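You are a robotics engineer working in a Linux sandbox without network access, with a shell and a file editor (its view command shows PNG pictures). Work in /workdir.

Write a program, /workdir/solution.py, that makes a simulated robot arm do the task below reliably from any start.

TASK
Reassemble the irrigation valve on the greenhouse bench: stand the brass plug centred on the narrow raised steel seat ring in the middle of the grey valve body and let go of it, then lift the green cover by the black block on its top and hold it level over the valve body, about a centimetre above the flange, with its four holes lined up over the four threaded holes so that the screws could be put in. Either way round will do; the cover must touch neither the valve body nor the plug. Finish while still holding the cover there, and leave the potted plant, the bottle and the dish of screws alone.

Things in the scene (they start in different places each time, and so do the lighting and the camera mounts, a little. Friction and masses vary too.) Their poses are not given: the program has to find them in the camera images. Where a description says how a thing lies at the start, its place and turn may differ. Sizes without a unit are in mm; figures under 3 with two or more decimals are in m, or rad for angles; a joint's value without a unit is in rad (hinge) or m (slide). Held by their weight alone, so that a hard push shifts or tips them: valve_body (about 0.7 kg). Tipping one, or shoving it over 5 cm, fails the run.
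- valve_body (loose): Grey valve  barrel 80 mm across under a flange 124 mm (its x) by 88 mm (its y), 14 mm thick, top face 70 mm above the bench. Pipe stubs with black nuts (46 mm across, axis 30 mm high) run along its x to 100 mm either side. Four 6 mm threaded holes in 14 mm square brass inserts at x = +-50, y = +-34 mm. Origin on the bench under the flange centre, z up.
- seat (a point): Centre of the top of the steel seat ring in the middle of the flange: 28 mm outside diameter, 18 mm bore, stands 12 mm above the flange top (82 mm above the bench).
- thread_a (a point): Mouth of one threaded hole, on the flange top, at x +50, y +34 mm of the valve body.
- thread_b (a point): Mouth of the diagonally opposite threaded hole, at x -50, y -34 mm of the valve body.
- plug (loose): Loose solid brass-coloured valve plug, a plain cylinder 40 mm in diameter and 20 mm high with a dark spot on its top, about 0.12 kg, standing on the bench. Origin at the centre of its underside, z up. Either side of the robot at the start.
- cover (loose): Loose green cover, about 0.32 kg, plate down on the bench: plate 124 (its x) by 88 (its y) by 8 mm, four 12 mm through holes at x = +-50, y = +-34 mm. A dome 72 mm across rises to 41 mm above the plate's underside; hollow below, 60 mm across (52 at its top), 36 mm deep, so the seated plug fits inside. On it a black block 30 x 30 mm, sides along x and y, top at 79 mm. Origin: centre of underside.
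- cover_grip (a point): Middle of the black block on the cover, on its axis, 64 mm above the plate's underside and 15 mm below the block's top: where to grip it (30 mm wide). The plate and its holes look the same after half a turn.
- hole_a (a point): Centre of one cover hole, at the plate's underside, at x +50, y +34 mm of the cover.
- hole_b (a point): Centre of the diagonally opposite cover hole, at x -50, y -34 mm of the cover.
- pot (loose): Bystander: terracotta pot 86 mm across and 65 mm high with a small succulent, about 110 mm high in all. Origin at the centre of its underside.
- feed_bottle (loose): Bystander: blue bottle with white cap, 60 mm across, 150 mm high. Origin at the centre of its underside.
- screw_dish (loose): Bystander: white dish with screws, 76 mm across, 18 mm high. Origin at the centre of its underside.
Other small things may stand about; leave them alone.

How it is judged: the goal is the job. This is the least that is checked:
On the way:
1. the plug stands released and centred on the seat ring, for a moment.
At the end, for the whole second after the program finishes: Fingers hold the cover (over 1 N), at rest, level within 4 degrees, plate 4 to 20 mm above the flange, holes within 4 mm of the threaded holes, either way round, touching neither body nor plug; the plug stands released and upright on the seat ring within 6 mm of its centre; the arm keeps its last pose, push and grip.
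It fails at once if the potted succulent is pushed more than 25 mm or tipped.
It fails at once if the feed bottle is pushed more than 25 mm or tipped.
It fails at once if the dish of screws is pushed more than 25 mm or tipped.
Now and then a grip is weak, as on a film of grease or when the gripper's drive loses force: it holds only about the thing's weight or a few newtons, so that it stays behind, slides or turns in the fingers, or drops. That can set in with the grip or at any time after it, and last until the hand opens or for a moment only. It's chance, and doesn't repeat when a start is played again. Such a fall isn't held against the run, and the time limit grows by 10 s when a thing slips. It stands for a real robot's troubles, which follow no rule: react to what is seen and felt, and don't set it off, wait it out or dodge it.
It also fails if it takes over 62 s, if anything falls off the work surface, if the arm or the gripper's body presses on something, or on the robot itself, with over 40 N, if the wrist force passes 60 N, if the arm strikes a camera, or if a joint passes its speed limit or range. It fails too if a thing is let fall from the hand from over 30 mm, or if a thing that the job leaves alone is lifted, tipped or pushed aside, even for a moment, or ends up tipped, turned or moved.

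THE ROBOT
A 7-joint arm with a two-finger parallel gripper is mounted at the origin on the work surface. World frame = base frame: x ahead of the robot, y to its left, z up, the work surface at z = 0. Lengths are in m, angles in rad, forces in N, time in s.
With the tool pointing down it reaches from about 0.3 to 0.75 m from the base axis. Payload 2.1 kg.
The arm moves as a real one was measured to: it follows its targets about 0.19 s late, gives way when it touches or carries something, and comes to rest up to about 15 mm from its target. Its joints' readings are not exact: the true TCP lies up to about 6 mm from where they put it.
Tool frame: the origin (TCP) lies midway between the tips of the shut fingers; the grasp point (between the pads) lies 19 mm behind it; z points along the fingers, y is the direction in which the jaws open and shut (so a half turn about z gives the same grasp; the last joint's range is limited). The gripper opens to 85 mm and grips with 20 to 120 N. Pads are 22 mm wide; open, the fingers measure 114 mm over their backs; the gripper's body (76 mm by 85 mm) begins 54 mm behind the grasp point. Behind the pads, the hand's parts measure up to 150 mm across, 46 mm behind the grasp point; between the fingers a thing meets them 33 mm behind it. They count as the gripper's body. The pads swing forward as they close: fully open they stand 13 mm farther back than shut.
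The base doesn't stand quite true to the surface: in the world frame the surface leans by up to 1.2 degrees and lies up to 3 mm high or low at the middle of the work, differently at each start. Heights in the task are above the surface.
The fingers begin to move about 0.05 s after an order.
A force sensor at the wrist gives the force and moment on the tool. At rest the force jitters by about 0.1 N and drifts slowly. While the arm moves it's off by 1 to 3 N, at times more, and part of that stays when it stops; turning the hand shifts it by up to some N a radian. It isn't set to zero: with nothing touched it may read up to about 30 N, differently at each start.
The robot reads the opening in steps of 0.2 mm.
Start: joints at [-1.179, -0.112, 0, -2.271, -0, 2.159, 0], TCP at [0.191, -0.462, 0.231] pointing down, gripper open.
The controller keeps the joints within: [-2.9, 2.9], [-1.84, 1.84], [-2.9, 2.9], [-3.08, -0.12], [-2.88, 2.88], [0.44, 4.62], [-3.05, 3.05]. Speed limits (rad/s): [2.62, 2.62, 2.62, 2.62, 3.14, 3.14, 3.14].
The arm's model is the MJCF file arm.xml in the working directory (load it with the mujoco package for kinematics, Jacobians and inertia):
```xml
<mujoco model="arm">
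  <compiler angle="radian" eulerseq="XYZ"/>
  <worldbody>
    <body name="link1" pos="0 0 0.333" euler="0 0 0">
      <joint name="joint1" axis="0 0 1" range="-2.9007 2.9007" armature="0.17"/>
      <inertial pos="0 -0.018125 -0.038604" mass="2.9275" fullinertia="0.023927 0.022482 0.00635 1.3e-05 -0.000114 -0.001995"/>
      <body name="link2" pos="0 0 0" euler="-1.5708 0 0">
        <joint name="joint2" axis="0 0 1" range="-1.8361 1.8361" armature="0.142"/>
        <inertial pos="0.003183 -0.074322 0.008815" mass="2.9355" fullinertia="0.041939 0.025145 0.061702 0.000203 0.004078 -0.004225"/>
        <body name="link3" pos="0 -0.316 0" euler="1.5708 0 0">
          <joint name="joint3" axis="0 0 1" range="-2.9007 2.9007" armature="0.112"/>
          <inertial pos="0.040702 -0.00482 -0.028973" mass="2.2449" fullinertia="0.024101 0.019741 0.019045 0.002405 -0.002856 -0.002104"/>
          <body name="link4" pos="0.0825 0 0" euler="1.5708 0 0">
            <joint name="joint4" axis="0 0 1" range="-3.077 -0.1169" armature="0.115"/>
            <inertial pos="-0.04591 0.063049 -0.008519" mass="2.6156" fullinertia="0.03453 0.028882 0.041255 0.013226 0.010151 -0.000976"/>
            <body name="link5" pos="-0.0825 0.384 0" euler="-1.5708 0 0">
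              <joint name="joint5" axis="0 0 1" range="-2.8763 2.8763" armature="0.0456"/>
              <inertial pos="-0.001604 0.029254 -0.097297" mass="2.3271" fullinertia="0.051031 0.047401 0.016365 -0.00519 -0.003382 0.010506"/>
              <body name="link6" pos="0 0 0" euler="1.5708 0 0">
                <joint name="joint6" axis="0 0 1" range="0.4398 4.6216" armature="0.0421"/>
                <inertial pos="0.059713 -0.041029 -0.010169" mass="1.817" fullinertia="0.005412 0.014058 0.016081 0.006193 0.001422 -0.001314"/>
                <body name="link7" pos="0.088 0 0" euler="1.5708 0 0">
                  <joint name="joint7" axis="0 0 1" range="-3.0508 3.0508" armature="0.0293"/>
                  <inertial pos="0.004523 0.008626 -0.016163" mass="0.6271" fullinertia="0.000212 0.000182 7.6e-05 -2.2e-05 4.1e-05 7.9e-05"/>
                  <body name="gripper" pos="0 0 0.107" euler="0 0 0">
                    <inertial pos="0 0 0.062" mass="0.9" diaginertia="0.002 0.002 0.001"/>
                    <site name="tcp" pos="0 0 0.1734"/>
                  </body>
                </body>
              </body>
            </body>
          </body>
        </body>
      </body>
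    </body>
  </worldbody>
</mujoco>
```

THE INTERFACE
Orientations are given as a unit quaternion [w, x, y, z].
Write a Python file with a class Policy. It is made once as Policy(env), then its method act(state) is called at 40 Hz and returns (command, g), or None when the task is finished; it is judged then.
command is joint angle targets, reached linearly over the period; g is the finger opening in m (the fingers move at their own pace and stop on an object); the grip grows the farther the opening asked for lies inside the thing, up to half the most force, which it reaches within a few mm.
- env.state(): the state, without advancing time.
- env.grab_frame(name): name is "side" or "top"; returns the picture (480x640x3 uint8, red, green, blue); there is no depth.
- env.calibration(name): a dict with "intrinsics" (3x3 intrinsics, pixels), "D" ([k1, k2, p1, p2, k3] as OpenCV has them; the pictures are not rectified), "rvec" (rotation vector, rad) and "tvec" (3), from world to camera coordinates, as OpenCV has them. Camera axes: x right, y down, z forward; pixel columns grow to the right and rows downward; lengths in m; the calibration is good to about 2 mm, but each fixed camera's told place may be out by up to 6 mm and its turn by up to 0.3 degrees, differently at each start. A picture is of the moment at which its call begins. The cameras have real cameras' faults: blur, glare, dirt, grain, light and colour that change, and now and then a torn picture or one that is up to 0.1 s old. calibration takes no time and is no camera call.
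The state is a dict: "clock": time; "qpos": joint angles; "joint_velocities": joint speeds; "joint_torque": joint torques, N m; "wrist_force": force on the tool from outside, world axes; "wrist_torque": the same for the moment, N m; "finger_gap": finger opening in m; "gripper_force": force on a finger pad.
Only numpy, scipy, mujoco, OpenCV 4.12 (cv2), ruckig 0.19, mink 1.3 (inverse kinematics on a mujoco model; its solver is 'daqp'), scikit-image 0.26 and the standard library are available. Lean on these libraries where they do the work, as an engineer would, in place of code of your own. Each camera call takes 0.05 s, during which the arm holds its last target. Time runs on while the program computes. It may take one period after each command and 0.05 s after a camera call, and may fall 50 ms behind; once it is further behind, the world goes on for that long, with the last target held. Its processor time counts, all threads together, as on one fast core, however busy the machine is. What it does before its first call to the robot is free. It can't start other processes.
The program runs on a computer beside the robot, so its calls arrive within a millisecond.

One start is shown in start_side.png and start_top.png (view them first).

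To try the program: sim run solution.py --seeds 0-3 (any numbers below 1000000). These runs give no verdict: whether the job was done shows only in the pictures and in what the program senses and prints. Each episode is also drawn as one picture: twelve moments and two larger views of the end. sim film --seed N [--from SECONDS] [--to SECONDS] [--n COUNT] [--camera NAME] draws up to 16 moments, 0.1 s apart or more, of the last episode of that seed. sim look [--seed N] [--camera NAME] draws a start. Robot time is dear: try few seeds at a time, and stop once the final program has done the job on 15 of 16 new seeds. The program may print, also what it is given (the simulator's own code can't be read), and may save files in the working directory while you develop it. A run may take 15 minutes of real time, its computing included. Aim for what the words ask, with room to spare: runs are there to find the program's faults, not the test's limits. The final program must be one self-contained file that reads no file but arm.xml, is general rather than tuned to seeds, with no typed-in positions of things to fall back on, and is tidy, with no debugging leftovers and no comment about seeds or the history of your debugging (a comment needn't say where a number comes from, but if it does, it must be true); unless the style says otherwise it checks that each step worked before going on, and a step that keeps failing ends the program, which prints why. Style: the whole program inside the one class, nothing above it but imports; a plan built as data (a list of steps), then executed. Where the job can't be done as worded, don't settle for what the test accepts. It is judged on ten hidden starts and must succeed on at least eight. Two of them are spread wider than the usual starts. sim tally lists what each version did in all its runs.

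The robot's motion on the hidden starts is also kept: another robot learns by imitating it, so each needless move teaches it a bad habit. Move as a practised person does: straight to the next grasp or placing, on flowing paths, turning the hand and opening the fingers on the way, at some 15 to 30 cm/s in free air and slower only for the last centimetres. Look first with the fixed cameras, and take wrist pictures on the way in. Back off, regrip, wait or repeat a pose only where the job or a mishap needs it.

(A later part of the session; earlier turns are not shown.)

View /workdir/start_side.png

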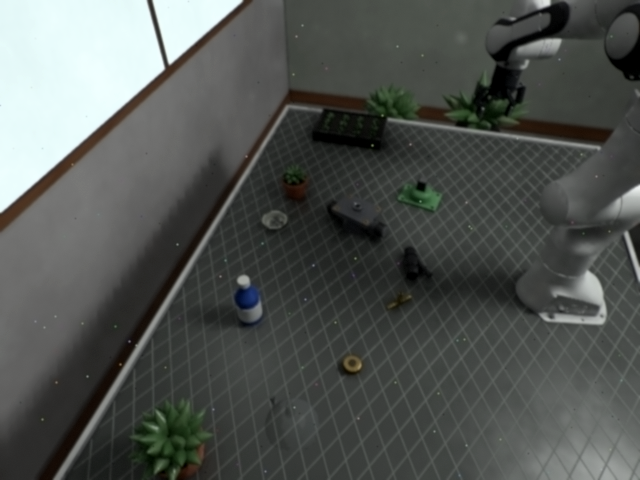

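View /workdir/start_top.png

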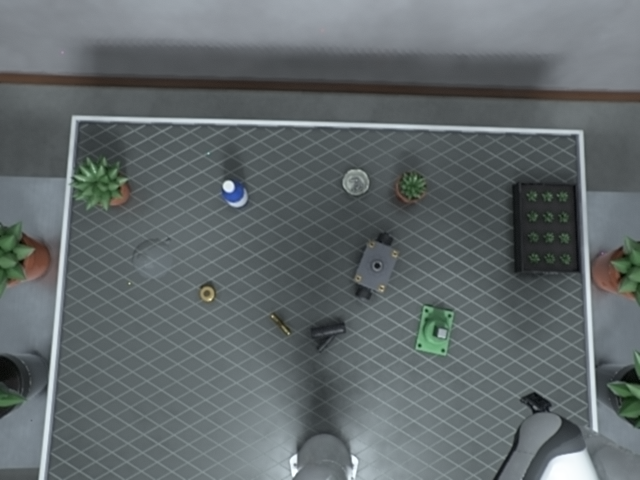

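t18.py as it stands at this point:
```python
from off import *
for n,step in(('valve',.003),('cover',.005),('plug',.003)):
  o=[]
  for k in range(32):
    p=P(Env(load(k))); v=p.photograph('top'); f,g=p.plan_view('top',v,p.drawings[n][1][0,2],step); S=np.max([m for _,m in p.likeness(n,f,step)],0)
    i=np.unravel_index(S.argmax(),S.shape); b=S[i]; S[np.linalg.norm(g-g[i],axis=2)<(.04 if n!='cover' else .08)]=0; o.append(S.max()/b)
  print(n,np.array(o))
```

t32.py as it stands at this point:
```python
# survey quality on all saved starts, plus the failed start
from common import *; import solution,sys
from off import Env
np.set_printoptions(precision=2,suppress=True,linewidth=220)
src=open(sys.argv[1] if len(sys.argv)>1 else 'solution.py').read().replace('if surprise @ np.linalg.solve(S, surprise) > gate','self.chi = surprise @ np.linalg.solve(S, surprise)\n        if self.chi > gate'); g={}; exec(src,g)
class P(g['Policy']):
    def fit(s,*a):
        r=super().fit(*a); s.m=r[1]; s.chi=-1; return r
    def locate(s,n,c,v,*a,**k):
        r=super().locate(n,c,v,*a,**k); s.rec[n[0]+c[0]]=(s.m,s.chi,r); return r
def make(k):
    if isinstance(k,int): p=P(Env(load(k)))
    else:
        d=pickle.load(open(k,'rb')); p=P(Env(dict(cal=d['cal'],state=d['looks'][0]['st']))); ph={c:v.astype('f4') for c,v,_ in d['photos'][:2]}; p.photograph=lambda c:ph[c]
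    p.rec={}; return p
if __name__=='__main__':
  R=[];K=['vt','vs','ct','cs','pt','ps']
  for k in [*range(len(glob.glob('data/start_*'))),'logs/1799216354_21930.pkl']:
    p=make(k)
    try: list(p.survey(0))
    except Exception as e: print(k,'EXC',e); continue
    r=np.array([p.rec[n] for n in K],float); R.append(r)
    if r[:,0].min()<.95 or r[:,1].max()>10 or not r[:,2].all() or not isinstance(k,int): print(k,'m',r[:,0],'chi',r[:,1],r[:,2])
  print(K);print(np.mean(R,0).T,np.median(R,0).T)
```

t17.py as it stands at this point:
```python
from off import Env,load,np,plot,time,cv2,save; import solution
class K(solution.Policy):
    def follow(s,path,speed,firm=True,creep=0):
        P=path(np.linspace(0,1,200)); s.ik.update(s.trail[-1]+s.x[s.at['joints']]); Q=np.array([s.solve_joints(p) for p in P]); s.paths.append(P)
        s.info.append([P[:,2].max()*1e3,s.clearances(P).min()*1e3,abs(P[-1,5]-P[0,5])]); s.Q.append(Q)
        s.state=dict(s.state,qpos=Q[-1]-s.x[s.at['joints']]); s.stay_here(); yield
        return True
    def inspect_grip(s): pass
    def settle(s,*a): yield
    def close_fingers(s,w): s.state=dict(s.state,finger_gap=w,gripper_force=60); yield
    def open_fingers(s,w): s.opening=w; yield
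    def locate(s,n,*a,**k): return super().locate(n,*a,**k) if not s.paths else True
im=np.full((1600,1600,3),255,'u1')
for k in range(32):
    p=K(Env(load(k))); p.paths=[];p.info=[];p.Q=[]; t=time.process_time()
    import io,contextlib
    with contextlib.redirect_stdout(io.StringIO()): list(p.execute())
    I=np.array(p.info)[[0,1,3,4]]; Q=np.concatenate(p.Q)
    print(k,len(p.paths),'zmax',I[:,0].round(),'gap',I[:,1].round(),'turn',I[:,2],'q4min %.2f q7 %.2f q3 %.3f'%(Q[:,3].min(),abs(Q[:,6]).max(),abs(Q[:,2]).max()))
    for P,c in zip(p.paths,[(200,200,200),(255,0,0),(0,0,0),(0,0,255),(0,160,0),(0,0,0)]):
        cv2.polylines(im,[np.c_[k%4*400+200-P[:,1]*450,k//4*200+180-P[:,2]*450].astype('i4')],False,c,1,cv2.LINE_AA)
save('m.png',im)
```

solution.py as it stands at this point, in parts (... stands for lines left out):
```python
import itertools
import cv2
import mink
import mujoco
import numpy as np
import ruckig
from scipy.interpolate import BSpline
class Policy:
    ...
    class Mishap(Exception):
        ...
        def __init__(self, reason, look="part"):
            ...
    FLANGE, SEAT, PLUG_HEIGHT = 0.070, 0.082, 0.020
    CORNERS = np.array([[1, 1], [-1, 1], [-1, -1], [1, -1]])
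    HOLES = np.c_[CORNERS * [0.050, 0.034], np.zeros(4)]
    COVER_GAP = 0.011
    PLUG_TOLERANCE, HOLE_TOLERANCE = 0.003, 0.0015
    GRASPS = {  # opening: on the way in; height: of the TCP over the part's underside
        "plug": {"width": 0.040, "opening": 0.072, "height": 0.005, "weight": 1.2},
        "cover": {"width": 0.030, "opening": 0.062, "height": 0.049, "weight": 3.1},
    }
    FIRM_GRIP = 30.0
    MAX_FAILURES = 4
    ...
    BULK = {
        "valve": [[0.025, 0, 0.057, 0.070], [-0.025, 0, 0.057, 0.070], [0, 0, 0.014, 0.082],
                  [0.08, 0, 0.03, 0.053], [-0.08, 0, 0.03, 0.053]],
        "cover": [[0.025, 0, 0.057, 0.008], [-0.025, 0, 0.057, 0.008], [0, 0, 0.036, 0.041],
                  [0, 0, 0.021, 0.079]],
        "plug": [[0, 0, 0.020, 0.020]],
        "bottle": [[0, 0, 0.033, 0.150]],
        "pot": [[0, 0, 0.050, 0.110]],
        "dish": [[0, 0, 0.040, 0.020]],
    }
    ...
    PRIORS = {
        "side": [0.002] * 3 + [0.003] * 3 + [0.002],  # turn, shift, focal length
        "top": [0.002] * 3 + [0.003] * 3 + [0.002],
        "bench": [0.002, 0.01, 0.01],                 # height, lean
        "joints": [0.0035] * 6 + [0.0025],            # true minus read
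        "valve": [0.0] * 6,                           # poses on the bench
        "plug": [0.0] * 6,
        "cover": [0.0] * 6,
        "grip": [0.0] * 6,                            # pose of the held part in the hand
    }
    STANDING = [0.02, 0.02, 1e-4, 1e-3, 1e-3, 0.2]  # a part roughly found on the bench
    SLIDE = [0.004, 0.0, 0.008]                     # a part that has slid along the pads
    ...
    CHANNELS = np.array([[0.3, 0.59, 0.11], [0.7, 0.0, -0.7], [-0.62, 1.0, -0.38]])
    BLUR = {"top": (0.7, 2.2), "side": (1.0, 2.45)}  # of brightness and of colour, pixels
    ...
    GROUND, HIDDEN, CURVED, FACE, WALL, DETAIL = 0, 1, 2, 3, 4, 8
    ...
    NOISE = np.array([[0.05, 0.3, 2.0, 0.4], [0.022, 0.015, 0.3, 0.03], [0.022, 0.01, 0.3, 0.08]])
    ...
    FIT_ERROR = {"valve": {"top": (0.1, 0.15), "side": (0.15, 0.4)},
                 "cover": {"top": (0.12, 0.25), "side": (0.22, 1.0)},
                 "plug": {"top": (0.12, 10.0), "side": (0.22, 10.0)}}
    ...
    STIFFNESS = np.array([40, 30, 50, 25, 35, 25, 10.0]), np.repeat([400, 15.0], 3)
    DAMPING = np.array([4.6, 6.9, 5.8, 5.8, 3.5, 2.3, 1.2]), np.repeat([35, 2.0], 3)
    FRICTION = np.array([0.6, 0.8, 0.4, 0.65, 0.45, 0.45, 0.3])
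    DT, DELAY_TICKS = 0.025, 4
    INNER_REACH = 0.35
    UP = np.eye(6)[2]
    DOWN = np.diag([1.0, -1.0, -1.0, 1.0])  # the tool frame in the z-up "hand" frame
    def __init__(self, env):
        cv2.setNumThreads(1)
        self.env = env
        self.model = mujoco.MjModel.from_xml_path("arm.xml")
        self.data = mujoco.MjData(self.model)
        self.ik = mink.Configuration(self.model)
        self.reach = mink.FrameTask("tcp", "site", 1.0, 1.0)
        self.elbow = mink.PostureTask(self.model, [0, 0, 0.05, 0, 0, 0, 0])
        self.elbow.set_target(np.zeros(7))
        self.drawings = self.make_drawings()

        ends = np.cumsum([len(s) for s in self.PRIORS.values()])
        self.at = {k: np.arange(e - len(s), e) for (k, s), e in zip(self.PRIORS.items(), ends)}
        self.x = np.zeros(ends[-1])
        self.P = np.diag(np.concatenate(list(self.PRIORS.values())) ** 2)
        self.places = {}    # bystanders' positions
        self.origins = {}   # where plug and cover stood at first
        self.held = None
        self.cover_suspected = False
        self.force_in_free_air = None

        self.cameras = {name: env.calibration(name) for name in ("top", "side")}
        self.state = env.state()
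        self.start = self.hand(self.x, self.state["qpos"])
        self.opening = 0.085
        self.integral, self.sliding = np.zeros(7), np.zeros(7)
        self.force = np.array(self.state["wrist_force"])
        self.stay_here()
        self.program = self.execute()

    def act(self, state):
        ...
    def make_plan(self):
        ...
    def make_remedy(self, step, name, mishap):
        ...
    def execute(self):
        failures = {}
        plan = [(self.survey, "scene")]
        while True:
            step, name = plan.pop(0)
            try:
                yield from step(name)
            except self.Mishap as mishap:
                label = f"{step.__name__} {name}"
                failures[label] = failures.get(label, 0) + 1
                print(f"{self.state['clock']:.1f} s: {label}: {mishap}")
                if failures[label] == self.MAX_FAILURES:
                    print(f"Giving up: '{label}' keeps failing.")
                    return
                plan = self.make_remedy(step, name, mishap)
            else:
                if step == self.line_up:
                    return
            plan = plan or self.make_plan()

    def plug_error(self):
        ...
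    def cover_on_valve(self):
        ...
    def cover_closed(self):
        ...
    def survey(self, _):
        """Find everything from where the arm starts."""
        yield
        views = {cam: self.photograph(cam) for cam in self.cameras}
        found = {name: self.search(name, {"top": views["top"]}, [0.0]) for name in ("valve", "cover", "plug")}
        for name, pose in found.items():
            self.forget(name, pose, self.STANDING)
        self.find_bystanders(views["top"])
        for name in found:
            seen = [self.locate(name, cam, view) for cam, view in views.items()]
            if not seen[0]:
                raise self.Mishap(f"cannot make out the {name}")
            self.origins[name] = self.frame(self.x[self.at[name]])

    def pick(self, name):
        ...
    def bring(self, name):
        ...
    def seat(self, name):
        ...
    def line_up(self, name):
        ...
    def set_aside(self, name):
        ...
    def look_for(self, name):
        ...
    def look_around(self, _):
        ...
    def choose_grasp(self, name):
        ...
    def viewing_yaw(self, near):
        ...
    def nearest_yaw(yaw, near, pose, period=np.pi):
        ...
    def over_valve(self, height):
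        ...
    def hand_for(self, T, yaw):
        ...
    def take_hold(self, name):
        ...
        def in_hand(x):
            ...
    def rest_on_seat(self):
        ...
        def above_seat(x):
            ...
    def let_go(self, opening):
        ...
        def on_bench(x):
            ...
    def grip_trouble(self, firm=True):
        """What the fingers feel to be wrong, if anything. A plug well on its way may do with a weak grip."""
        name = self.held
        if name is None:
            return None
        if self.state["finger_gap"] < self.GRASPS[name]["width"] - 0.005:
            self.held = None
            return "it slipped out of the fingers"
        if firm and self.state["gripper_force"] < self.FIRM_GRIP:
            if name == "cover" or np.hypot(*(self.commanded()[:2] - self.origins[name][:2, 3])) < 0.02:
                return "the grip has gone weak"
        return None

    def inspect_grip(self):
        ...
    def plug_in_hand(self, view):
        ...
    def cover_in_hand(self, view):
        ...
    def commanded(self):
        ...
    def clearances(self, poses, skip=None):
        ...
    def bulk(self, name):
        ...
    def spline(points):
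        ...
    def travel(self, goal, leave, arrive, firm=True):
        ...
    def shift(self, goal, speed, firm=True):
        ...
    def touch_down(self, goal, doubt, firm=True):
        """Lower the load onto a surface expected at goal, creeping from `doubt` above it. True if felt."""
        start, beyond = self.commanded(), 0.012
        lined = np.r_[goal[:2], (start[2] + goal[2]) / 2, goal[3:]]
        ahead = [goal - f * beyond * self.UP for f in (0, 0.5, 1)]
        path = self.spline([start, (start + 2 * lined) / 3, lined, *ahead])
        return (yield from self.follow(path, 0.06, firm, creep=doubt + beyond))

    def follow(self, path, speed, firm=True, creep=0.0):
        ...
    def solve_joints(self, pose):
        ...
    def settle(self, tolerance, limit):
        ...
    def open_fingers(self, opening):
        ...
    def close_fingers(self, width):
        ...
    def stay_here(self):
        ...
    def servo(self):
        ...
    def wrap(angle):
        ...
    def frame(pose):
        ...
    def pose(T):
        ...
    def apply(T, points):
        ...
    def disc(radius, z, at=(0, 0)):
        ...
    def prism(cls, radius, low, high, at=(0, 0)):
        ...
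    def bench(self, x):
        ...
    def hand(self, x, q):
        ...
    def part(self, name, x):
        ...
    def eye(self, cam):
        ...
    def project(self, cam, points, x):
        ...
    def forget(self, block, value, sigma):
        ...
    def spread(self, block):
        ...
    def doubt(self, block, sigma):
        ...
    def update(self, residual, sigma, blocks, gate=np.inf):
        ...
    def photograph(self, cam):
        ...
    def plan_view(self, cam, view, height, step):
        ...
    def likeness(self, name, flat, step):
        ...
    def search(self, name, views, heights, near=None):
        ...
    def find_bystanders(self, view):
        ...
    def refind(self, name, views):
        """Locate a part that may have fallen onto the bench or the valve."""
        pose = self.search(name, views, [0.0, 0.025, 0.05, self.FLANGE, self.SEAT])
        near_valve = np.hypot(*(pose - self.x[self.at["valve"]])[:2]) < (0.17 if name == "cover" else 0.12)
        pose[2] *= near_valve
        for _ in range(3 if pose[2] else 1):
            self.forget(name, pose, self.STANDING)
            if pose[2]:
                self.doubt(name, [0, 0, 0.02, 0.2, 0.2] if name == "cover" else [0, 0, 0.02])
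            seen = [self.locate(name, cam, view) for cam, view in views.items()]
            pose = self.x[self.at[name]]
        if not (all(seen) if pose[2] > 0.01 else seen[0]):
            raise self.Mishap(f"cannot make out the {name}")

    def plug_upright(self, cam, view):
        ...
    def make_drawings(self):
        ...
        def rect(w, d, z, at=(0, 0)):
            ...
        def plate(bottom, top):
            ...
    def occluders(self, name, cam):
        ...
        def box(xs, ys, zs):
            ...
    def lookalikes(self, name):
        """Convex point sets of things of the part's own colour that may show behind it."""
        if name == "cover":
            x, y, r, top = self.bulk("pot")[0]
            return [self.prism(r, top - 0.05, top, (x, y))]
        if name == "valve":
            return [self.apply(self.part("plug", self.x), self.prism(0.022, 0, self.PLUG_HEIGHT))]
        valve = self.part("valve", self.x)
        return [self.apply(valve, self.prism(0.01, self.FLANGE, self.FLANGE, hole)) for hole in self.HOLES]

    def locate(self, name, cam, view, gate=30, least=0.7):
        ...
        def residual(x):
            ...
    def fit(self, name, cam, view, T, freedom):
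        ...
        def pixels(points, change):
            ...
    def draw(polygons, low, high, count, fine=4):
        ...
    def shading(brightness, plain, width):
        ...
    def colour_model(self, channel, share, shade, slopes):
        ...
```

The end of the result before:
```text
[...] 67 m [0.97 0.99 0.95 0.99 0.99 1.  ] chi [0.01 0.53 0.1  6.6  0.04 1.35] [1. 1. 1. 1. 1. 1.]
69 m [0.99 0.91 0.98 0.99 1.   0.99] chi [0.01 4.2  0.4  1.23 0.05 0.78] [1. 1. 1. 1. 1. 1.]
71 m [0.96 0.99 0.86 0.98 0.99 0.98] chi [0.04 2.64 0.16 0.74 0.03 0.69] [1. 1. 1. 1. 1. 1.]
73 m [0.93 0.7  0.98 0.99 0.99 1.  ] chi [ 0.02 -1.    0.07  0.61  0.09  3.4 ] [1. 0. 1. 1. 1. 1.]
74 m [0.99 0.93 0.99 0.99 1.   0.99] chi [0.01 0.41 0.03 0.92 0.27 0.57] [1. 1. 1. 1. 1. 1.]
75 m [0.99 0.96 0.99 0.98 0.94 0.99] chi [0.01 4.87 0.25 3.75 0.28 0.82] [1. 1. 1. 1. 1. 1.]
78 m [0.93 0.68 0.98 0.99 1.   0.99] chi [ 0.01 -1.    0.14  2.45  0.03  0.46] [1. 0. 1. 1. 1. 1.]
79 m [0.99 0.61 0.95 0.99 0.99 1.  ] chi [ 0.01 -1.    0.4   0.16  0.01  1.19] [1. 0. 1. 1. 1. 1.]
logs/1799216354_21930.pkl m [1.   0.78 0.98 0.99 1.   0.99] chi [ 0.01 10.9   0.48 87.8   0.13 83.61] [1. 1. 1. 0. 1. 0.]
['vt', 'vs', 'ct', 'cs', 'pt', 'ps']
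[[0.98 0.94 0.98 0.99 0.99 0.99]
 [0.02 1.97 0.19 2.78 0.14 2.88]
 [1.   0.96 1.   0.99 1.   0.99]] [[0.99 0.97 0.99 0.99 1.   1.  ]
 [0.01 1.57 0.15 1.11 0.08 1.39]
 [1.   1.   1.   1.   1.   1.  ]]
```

```bash
cd /workdir && cat > t33.py <<'E'
from t32 import *
ims=[]
for k,n,c in [(3,'valve','side'),(38,'valve','side'),(42,'valve','side'),(43,'valve','side'),(53,'valve','side'),(65,'valve','side'),(69,'valve','side'),(73,'valve','side'),(78,'valve','side'),(79,'valve','side'),(66,'valve','side'),('logs/1799216354_21930.pkl','valve','side'),(71,'cover','top'),(73,'valve','top'),(78,'valve','top'),(75,'plug','top')]:
    p=make(k); V={}
    ph=p.photograph
    def f(c,ph=ph): V[c]=ph(c); return V[c]
    p.photograph=f; list(p.survey(0)); v=V[c]; T=p.part(n,p.x)
    cx,cy=p.project(c,p.apply(T,p.drawings[n][1]),p.x).mean(0).astype(int); S=4
    im=np.clip(v[cy-45:cy+35,cx-50:cx+50]@np.array([[110,110,110],[150,0,-150],[-60,100,-60]],'f4'),0,255).astype('u1'); im=cv2.resize(im,None,fx=S,fy=S,interpolation=cv2.INTER_CUBIC)
    for pcs,col in (([p.apply(T,pc) for _,pc in p.drawings[n][0][4:9]],(255,0,0)),(p.lookalikes(n),(0,0,255)),(p.occluders(n,c),(0,255,255))):
      for pc in pcs:
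        q=((p.project(c,pc,p.x)-[cx-50,cy-45]+.5)*S).astype('i4'); cv2.polylines(im,[cv2.convexHull(q)],True,col,1)
    cv2.putText(im,'%s %.2f'%(str(k)[:4],p.rec[n[0]+c[0]][0]),(3,15),0,.5,(255,255,0)); ims.append(im)
save('m.png',np.vstack([np.hstack(ims[i:i+4]) for i in range(0,16,4)]))
E
OMP_NUM_THREADS=1 python t33.py
```

View /workdir/m.png

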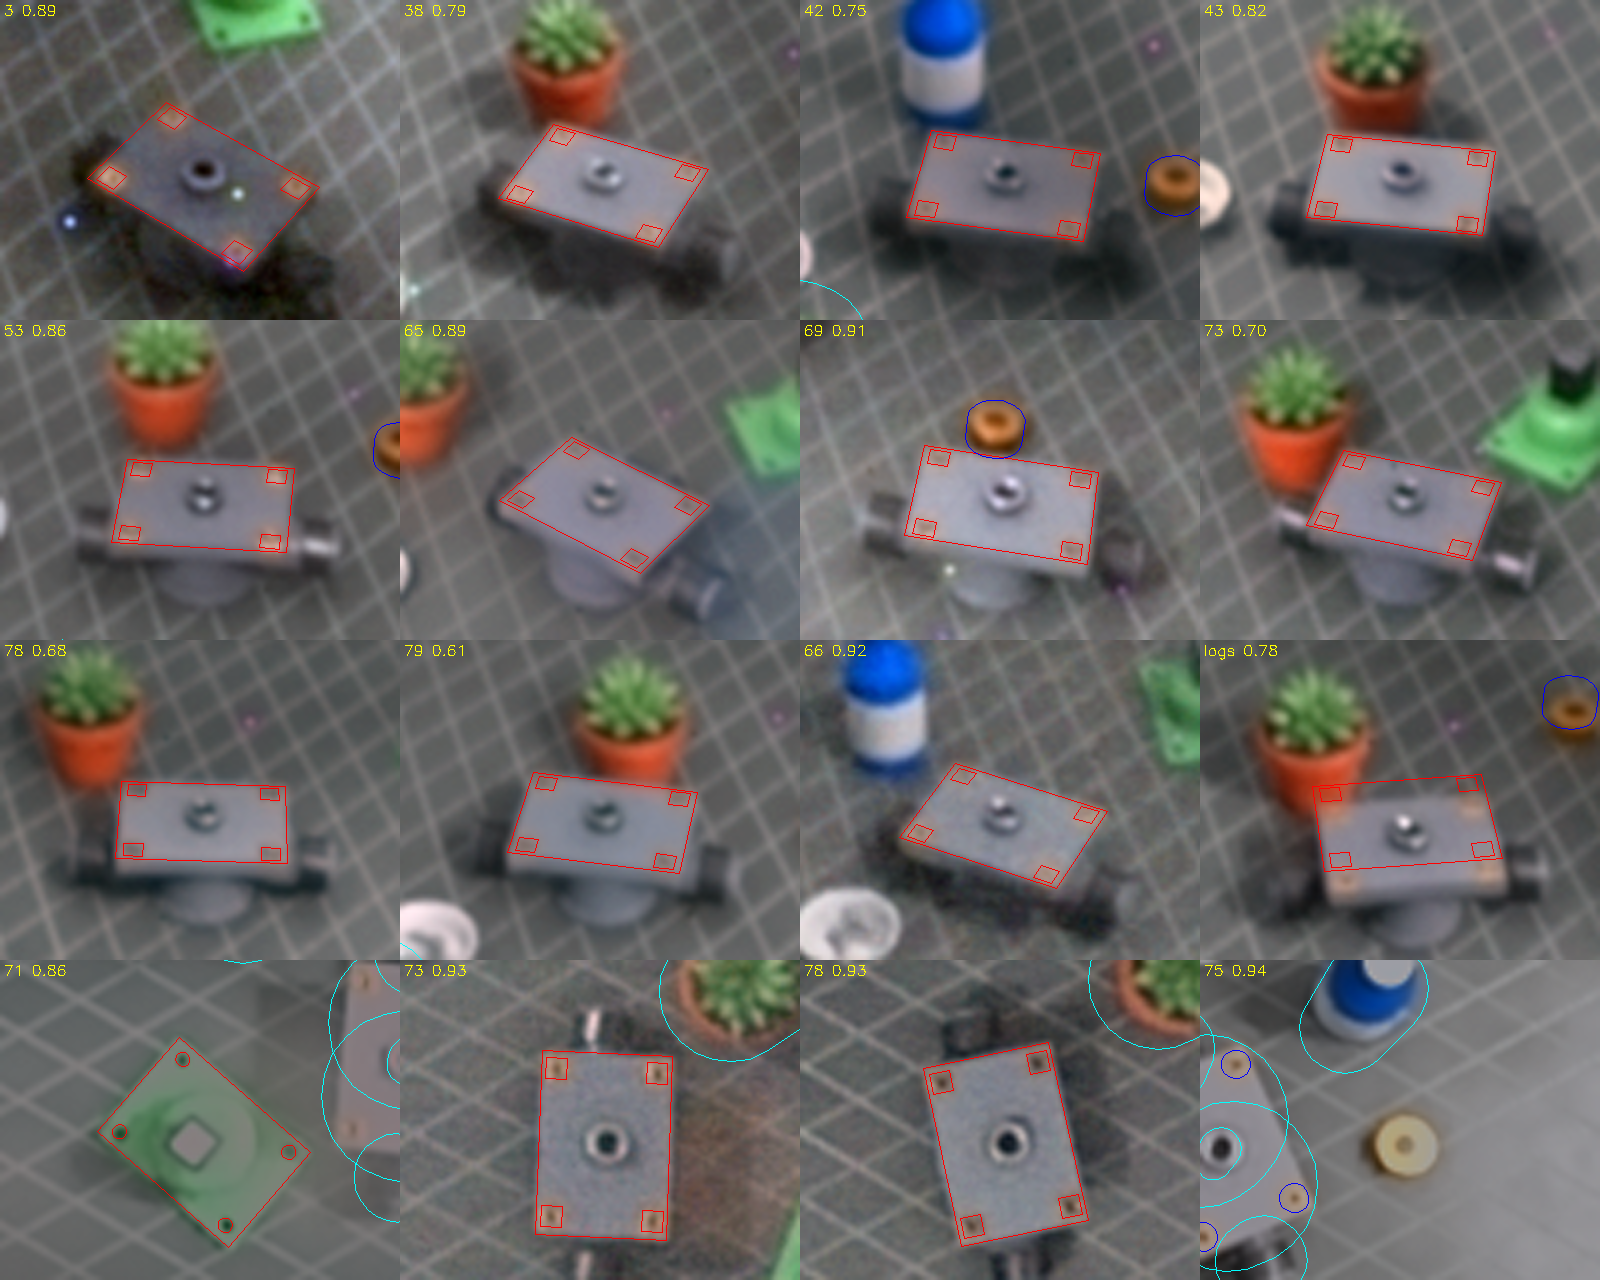

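```bash
cd /workdir && cp solution.py sol_v18.py && python - <<'E'
s=open('solution.py').read()
def rep(a,b):
    global s
    assert s.count(a)==1,a
    s=s.replace(a,b)
rep('''for name in ("valve", "cover", "plug")}
        for name, pose in found.items():''','''for name in ("cover", "plug", "valve")}
        for name, pose in found.items():''')
rep('''            seen = [self.locate(name, cam, view) for cam, view in views.items()]
            if not seen[0]:
                raise self.Mishap(f"cannot make out the {name}")
            self.origins[name] = self.frame(self.x[self.at[name]])
''','''            if not self.locate(name, "top", views["top"]):
                raise self.Mishap(f"cannot make out the {name}")
        if not self.locate_together(list(found), "side", views["side"]):
            raise self.Mishap("the side camera shows none of the parts")
        self.origins = {name: self.frame(self.x[self.at[name]]) for name in found}
''')
rep('''        """Convex point sets of things of the part's own colour that may show behind it."""
        if name == "cover":
            x, y, r, top = self.bulk("pot")[0]
            return [self.prism(r, top - 0.05, top, (x, y))]
        if name == "valve":
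            return [self.apply(self.part("plug", self.x), self.prism(0.022, 0, self.PLUG_HEIGHT))]
        valve = self.part("valve", self.x)
        return [self.apply(valve, self.prism(0.01, self.FLANGE, self.FLANGE, hole)) for hole in self.HOLES]
''','''        """Convex point sets of the coloured things that may show behind a part and mislead its fit."""
        shapes = [self.prism(r, 0, top, (x, y)) for x, y, r, top in np.r_[self.bulk("pot"), self.bulk("bottle")]]
        if name == "valve":
            shapes.append(self.apply(self.part("plug", self.x), self.prism(0.022, 0, self.PLUG_HEIGHT)))
        if name == "plug":
            valve = self.part("valve", self.x)
            shapes += [self.apply(valve, self.prism(0.01, self.FLANGE, self.FLANGE, hole)) for hole in self.HOLES]
        return shapes

    def locate_together(self, names, cam, view):
        """Locate parts in the order in which most fits agree, as a wrong first fit would shut out the rest."""
        x, P, outcomes = self.x, self.P, []
        for first in range(len(names)):
            self.x, self.P = x.copy(), P.copy()
            agreed = sum(self.locate(name, cam, view) for name in names[first:] + names[:first])
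            outcomes.append((agreed, self.x, self.P))
            if agreed == len(names):
                break
        agreed, self.x, self.P = max(outcomes, key=lambda outcome: outcome[0])
        return agreed
''')
rep("start, beyond = self.commanded(), 0.012","start, beyond = self.commanded(), 0.02")
open('solution.py','w').write(s)
E
export OMP_NUM_THREADS=1; python t32.py; sed -i 's/range(32)/range(80)/' t18.py; python t18.py
```

```text
3 m [0.99 0.9  0.98 0.98 1.   0.99] chi [0.01 0.33 0.07 1.48 0.19 3.87] [1. 1. 1. 1. 1. 1.]
4 m [0.96 0.92 0.98 0.99 1.   1.  ] chi [0.01 0.15 0.15 0.5  0.01 0.47] [1. 1. 1. 1. 1. 1.]
28 m [0.99 0.98 0.98 0.98 1.   1.  ] chi [ 0.01  0.98  0.24  0.49  0.04 11.86] [1. 1. 1. 1. 1. 1.]
34 m [0.95 0.99 0.99 0.99 0.98 0.99] chi [0.01 1.54 0.36 6.49 1.12 1.59] [1. 1. 1. 1. 1. 1.]
37 m [0.98 0.94 0.98 0.99 0.97 0.99] chi [0.09 0.36 0.39 0.38 0.29 0.9 ] [1. 1. 1. 1. 1. 1.]
41 m [0.99 0.93 0.99 0.99 0.99 1.  ] chi [0.02 1.84 0.08 0.11 0.04 1.24] [1. 1. 1. 1. 1. 1.]
43 m [0.99 0.95 0.98 0.99 1.   0.99] chi [0.01 0.56 0.22 1.1  0.17 4.75] [1. 1. 1. 1. 1. 1.]
44 m [1.   0.93 0.99 0.99 0.99 1.  ] chi [0.02 0.37 0.01 1.37 0.13 1.49] [1. 1. 1. 1. 1. 1.]
47 m [0.98 0.95 0.99 0.99 1.   0.99] chi [0.01 0.17 0.53 2.11 0.2  1.24] [1. 1. 1. 1. 1. 1.]
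48 m [0.99 0.95 0.99 0.99 1.   0.99] chi [0.01 2.04 0.23 2.24 0.05 0.92] [1. 1. 1. 1. 1. 1.]
52 m [0.98 0.94 0.99 0.99 1.   1.  ] chi [0.08 0.88 0.17 0.67 0.01 4.21] [1. 1. 1. 1. 1. 1.]
63 m [0.99 0.95 0.99 0.99 0.99 1.  ] chi [0.   0.25 0.06 0.42 0.   5.54] [1. 1. 1. 1. 1. 1.]
65 m [0.99 0.89 0.99 0.99 0.99 1.  ] chi [0.03 1.03 0.05 0.79 0.08 3.53] [1. 1. 1. 1. 1. 1.]
66 m [1.   0.95 1.   0.98 1.   1.  ] chi [0.01 0.79 0.   0.6  0.   2.78] [1. 1. 1. 1. 1. 1.]
67 m [0.97 0.99 0.95 0.99 0.99 0.99] chi [0.01 0.67 0.14 2.75 0.01 4.32] [1. 1. 1. 1. 1. 1.]
71 m [0.96 0.99 0.86 0.98 0.99 0.98] chi [0.04 0.29 0.25 2.62 0.01 1.11] [1. 1. 1. 1. 1. 1.]
73 m [0.93 0.97 0.98 0.99 0.99 1.  ] chi [0.02 0.16 0.06 0.62 0.05 3.34] [1. 1. 1. 1. 1. 1.]
75 m [0.99 0.97 0.99 0.98 0.94 0.99] chi [0.01 1.14 0.16 7.66 0.09 0.78] [1. 1. 1. 1. 1. 1.]
78 m [0.93 0.88 0.98 0.99 1.   0.99] chi [0.01 0.47 0.14 2.48 0.01 0.45] [1. 1. 1. 1. 1. 1.]
79 m [0.99 0.92 0.95 0.99 0.99 1.  ] chi [0.01 1.05 0.4  0.16 0.01 1.13] [1. 1. 1. 1. 1. 1.]
logs/1799216354_21930.pkl m [1.   0.97 0.98 0.98 1.   1.  ] chi [0.01 0.23 0.41 1.09 0.04 0.62] [1. 1. 1. 1. 1. 1.]
['vt', 'vs', 'ct', 'cs', 'pt', 'ps']
[[0.98 0.97 0.98 0.99 0.99 0.99]
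 [0.02 1.09 0.17 1.94 0.12 2.26]
 [1.   1.   1.   1.   1.   1.  ]] [[0.99 0.97 0.99 0.99 1.   1.  ]
 [0.01 0.59 0.11 1.24 0.04 1.48]
 [1.   1.   1.   1.   1.   1.  ]]
valve [0.24 0.39 0.09 0.06 0.09 0.09 0.07 0.11 0.1  0.08 0.06 0.09 0.04 0.11 0.17 0.07 0.08 0.11 0.12 0.05 0.11 0.05 0.06 0.05 0.08 0.07 0.11 0.12 0.06 0.08 0.12 0.12 0.07 0.06 0.25 0.14 0.15 0.2  0.06
 0.13 0.07 0.08 0.19 0.08 0.06 0.16 0.27 0.09 0.07 0.06 0.11 0.05 0.11 0.05 0.08 0.09 0.17 0.34 0.09 0.09 0.07 0.29 0.05 0.05 0.12 0.08 0.08 0.08 0.06 0.18 0.2  0.52 0.08 0.21 0.07 0.75 0.1  0.07
 0.22 0.09]
cover [0.34 0.43 0.38 0.4  0.41 0.36 0.34 0.43 0.38 0.39 0.36 0.38 0.38 0.34 0.34 0.36 0.44 0.36 0.45 0.38 0.41 0.35 0.38 0.36 0.41 0.34 0.4  0.39 0.34 0.37 0.37 0.36 0.36 0.39 0.4  0.38 0.4  0.37 0.36
 0.34 0.36 0.35 0.28 0.38 0.43 0.34 0.39 0.34 0.47 0.37 0.32 0.39 0.33 0.41 0.37 0.35 0.34 0.35 0.36 0.36 0.28 0.34 0.35 0.34 0.39 0.38 0.4  0.54 0.33 0.27 0.37 0.74 0.38 0.33 0.33 0.41 0.35 0.37
 0.45 0.5 ]
plug [0.23 0.34 0.29 0.35 0.47 0.47 0.23 0.35 0.48 0.48 0.38 0.21 0.37 0.2  0.31 0.27 0.38 0.36 0.39 0.27 0.36 0.35 0.41 0.39 0.29 0.27 0.46 0.33 0.19 0.25 0.22 0.38 0.32 0.31 0.35 0.49 0.49 0.43 0.43
 0.38 0.4  0.28 0.44 0.27 0.56 0.32 0.49 0.14 0.49 0.46 0.3  0.31 0.38 0.48 0.43 0.24 0.31 0.33 0.29 0.28 0.23 0.26 0.39 0.27 0.3  0.54 0.47 0.35 0.18 0.18 0.35 0.45 0.35 0.36 0.2  0.65 0.33 0.42
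 0.52 0.41]
```

```bash
cd /workdir && cat > t34.py <<'E'
from t32 import *
import time
out={n:[] for n in('valve','cover','plug')}; ims=[]
for k in range(80):
  p=make(k); V={c:p.photograph(c) for c in('top','side')}; q=make(k); list(q.survey(0))
  for n,step in(('valve',.003),('cover',.005),('plug',.003)):
    M={}
    for c in V:
        f,g=p.plan_view(c,V[c],p.drawings[n][1][0,2],step); M[c]=np.array([m for _,m in p.likeness(n,f,step)])
    r=[]
    near=np.linalg.norm(g-q.x[q.at[n]][:2],axis=2)
    for S in (M['top'],M['side'],M['top']+M['side'],M['top']+.5*M['side']):
        S=S.max(0); R=.04 if n!='cover' else .08; r.append(S[near>R].max()/S[near<R].max())
    r.append(near.ravel()[(M['top']+M['side']).max(0).argmax()]*1e3)
    out[n].append(r)
  if k in(71,75): ims.append(load(k)['fr']['top'][0])
for n,o in out.items(): o=np.array(o); print(n,'max',o.max(0),'90%',np.percentile(o,90,axis=0),o.argmax(0))
save('m.png',np.hstack(ims))
E
OMP_NUM_THREADS=1 python t34.py
```

View /workdir/m.png

```text
valve max [0.75 3.85 0.74 0.68 5.26] 90% [0.22 0.93 0.43 0.27 3.3 ] [75 78 78 75 75]
cover max [ 0.74  0.76  0.49  0.49 10.14] 90% [0.43 0.68 0.45 0.42 7.4 ] [71 78 13 71 72]
plug max [0.65 1.   0.7  0.57 6.77] 90% [0.48 0.74 0.52 0.51 3.32] [75  8 72 44 17]
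```

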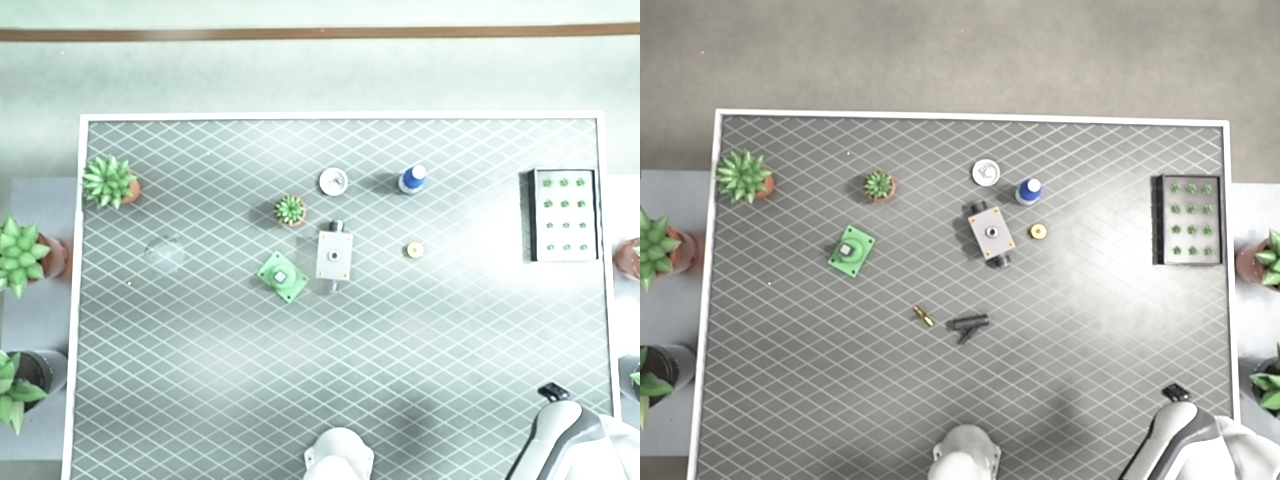

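```bash
cd /workdir && python - <<'E'
s=open('solution.py').read()
def rep(a,b):
    global s
    assert s.count(a)==1,a
    s=s.replace(a,b)
rep('''        failures = {}
        plan =''','''        plan =''')
rep('''failures[label] = failures.get(label, 0) + 1''','''self.failures[label] = self.failures.get(label, 0) + 1''')
rep('''if failures[label] ==''','''if self.failures[label] ==''')
rep('''        self.held = None
        self.cover_suspected''','''        self.failures = {}
        self.held = None
        self.cover_suspected''')
rep('''"""Find everything from where the arm starts."""''','''"""Find everything from where the arm starts: from above or, if that has failed, with both cameras."""''')
rep('''        found = {name: self.search(name, {"top": views["top"]}, [0.0]) for''','''        searched = views if self.failures else {"top": views["top"]}
        found = {name: self.search(name, searched, [0.0]) for''')
open('solution.py','w').write(s)
E
export OMP_NUM_THREADS=1
sed -i 's/for k in range(32):/for k in range(32,80):/; s/k%4\*400/(k%32)%4*400/; s#k//4\*200#(k%32)//4*200#' t17.py; python t17.py
cat > t35.py <<'E'
from t32 import *
ims=[];bad=0
for k in range(32,80):
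    p=make(k); list(p.survey(0)); q=make(k); q.failures={'a':1}; list(q.survey(0)); d=max(abs(p.x[p.at[n]][:2]-q.x[q.at[n]][:2]).max() for n in('valve','plug','cover')); bad=max(bad,d)
    im=load(k)['fr']['top'][0].copy()
    for n,col in zip(p.places,[(255,0,0),(255,0,255),(0,0,0)]):
        for x,y,r,z in p.bulk(n):
            u=p.project('top',np.array([[x,y,z*.7]]),p.x)[0].astype(int); cv2.circle(im,tuple(u),int(r*400),col)
    ims.append(im[140:330,180:460])
print('both-camera search differs by',bad)
save('m.png',np.vstack([np.hstack(ims[i:i+6]) for i in range(0,48,6)]))
E
python t35.py
```

View /workdir/m.png

```text
32 28 zmax [232. 130.  72.  72.] gap [ 16.  18.  -3. -23.] turn [0.04 0.   0.   0.  ] q4min -2.52 q7 1.25 q3 0.000
33 28 zmax [232. 131.  73.  73.] gap [ 13.  13.  -3. -23.] turn [0.48 0.42 0.   0.  ] q4min -2.34 q7 1.16 q3 0.000
34 28 zmax [232. 130.  72.  72.] gap [ 16.  18.  -3. -23.] turn [0.04 0.   0.   0.  ] q4min -2.40 q7 1.29 q3 0.000
35 28 zmax [232. 219.  72.  72.] gap [ -1.  -1.  -3. -23.] turn [0.48 0.38 0.   0.  ] q4min -2.66 q7 1.08 q3 0.000
36 28 zmax [232. 130.  72.  72.] gap [-10. -10.  -3. -23.] turn [0.48 0.31 0.   0.  ] q4min -2.34 q7 1.14 q3 0.000
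37 28 zmax [232. 129.  71.  71.] gap [  5.   2.  -3. -23.] turn [1.09 0.73 0.   0.  ] q4min -2.43 q7 1.94 q3 0.000
38 28 zmax [232. 132.  74.  74.] gap [ 16.  18.  -2. -22.] turn [0.04 0.   0.   0.  ] q4min -2.75 q7 1.50 q3 0.000
39 28 zmax [232. 129.  71.  71.] gap [ 16.  18.  -3. -23.] turn [0.04 0.   0.   0.  ] q4min -2.85 q7 1.87 q3 0.000
40 28 zmax [232. 130.  72.  72.] gap [ 16.  18.  -3. -23.] turn [0.04 0.   0.   0.  ] q4min -2.67 q7 1.55 q3 0.000
41 28 zmax [232. 130.  72.  72.] gap [ 16.  18.  -3. -23.] turn [0.04 0.   0.   0.  ] q4min -2.85 q7 1.84 q3 0.000
42 28 zmax [232. 130.  72.  72.] gap [ 16.  18.  -3. -23.] turn [0.57 0.26 0.   0.  ] q4min -2.47 q7 1.50 q3 0.000
43 28 zmax [232. 130.  73.  73.] gap [ 16.  18.  -2. -22.] turn [0.04 0.   0.   0.  ] q4min -2.90 q7 1.72 q3 0.000
44 28 zmax [232. 130.  72.  72.] gap [ 16.  18.  -3. -23.] turn [0.04 0.02 0.   0.  ] q4min -2.86 q7 1.72 q3 0.000
45 28 zmax [232. 131.  73.  73.] gap [ 16.  18.  -3. -23.] turn [0.04 0.   0.   0.  ] q4min -2.39 q7 1.20 q3 0.000
46 28 zmax [232. 130.  72.  72.] gap [ 16.  18.  -4. -24.] turn [0.04 0.   0.   0.  ] q4min -2.74 q7 1.76 q3 0.000
47 28 zmax [232. 130.  72.  72.] gap [ 16.  18.  -3. -23.] turn [0.04 0.02 0.   0.  ] q4min -2.54 q7 1.27 q3 0.000
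48 28 zmax [232. 130.  73.  73.] gap [ 16.  18.  -3. -23.] turn [0.04 0.01 0.   0.  ] q4min -2.81 q7 1.63 q3 0.000
49 28 zmax [232. 130.  72.  72.] gap [ 16.  18.  -3. -23.] turn [0.04 0.   0.   0.  ] q4min -2.74 q7 1.76 q3 0.000
50 28 zmax [232. 128.  71.  71.] gap [ 16.  18.  -3. -23.] turn [0.04 0.   0.   0.  ] q4min -2.83 q7 1.84 q3 0.000
51 28 zmax [232. 129.  71.  71.] gap [ 16.  18.  -3. -23.] turn [0.04 0.05 0.   0.  ] q4min -2.90 q7 2.02 q3 0.000
52 28 zmax [232. 130.  72.  72.] gap [ 16.  18.  -3. -23.] turn [0.04 0.   0.   0.  ] q4min -2.79 q7 1.73 q3 0.000
53 28 zmax [232. 129.  71.  71.] gap [ 16.  18.  -3. -23.] turn [0.04 0.   0.   0.  ] q4min -2.38 q7 1.12 q3 0.000
54 28 zmax [232. 130.  71.  71.] gap [ 16.  18.  -3. -23.] turn [0.04 0.06 0.   0.  ] q4min -2.67 q7 1.63 q3 0.000
55 28 zmax [232. 131.  73.  73.] gap [ 16.  18.  -3. -22.] turn [0.04 0.   0.   0.  ] q4min -2.76 q7 1.55 q3 0.000
56 28 zmax [232. 129.  72.  72.] gap [ 16.  18.  -3. -23.] turn [0.04 0.   0.   0.  ] q4min -2.38 q7 1.29 q3 0.000
57 28 zmax [232. 130.  72.  72.] gap [ 16.  18.  -3. -23.] turn [0.04 0.   0.   0.  ] q4min -2.73 q7 1.47 q3 0.000
58 28 zmax [232. 129.  71.  71.] gap [ 16.  18.  -3. -23.] turn [0.04 0.   0.   0.  ] q4min -2.50 q7 1.39 q3 0.000
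59 28 zmax [232. 130.  72.  72.] gap [ 16.  18.  -3. -23.] turn [0.04 0.   0.   0.  ] q4min -2.50 q7 1.33 q3 0.000
60 28 zmax [232. 130.  72.  72.] gap [ 16.  18.  -3. -23.] turn [0.04 0.   0.   0.  ] q4min -2.45 q7 1.26 q3 0.000
61 28 zmax [232. 130.  72.  72.] gap [ 16.  18.  -3. -23.] turn [0.04 0.   0.   0.  ] q4min -2.90 q7 1.64 q3 0.000
62 28 zmax [232. 131.  73.  73.] gap [ 16.  18.  -3. -23.] turn [0.04 0.03 0.   0.  ] q4min -2.60 q7 1.43 q3 0.000
63 28 zmax [232. 130.  72.  72.] gap [ 16.  18.  -3. -23.] turn [0.04 0.   0.   0.  ] q4min -2.84 q7 1.82 q3 0.000
64 28 zmax [232. 130.  72.  72.] gap [ 16.  18.  -3. -23.] turn [0.04 0.   0.   0.  ] q4min -2.59 q7 1.44 q3 0.000
65 28 zmax [232. 128.  70.  70.] gap [ 16.  18.  -3. -23.] turn [0.04 0.   0.   0.  ] q4min -2.83 q7 1.80 q3 0.000
66 28 zmax [232. 129.  72.  72.] gap [ 16.  18.  -3. -22.] turn [0.04 0.   0.   0.  ] q4min -2.83 q7 1.78 q3 0.000
67 28 zmax [232. 129.  71.  71.] gap [ 16.  18.  -3. -23.] turn [0.04 0.04 0.   0.  ] q4min -2.54 q7 1.07 q3 0.000
68 28 zmax [232. 130.  72.  72.] gap [ 16.  18.  -3. -23.] turn [0.22 0.   0.   0.  ] q4min -2.54 q7 1.18 q3 0.000
69 28 zmax [232. 129.  71.  71.] gap [ 16.  18.  -3. -23.] turn [0.04 0.04 0.   0.  ] q4min -2.59 q7 1.32 q3 0.000
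70 28 zmax [232. 130.  72.  72.] gap [ 16.  18.  -3. -23.] turn [0.04 0.   0.   0.  ] q4min -2.37 q7 1.30 q3 0.000
71 28 zmax [232. 129.  71.  71.] gap [ 16.  18.  -3. -23.] turn [0.04 0.   0.   0.  ] q4min -2.46 q7 1.25 q3 0.000
72 28 zmax [232. 129.  71.  71.] gap [ 16.  18.  -3. -23.] turn [0.04 0.   0.   0.  ] q4min -2.48 q7 1.21 q3 0.000
73 28 zmax [232. 128.  71.  71.] gap [ 16.  18.  -3. -22.] turn [0.04 0.   0.   0.  ] q4min -2.85 q7 1.65 q3 0.000
74 28 zmax [232. 130.  72.  72.] gap [ 16.  18.  -3. -23.] turn [0.04 0.   0.   0.  ] q4min -2.34 q7 1.15 q3 0.000
75 28 zmax [232. 160.  72.  72.] gap [ 16.  16.  -3. -23.] turn [0.92 0.58 0.   0.  ] q4min -2.33 q7 1.78 q3 0.000
76 28 zmax [232. 129.  71.  71.] gap [ 16.  18.  -3. -23.] turn [0.04 0.   0.   0.  ] q4min -2.84 q7 1.56 q3 0.000
77 28 zmax [232. 130.  72.  72.] gap [ 16.  18.  -3. -23.] turn [0.04 0.   0.   0.  ] q4min -2.47 q7 1.41 q3 0.000
78 28 zmax [232. 131.  73.  73.] gap [ 16.  18.  -2. -22.] turn [0.04 0.   0.   0.  ] q4min -2.83 q7 1.51 q3 0.000
79 28 zmax [232. 129.  71.  71.] gap [ 16.  18.  -3. -22.] turn [0.04 0.   0.   0.  ] q4min -2.46 q7 1.10 q3 0.000
both-camera search differs by 0.0005030369557442391
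```

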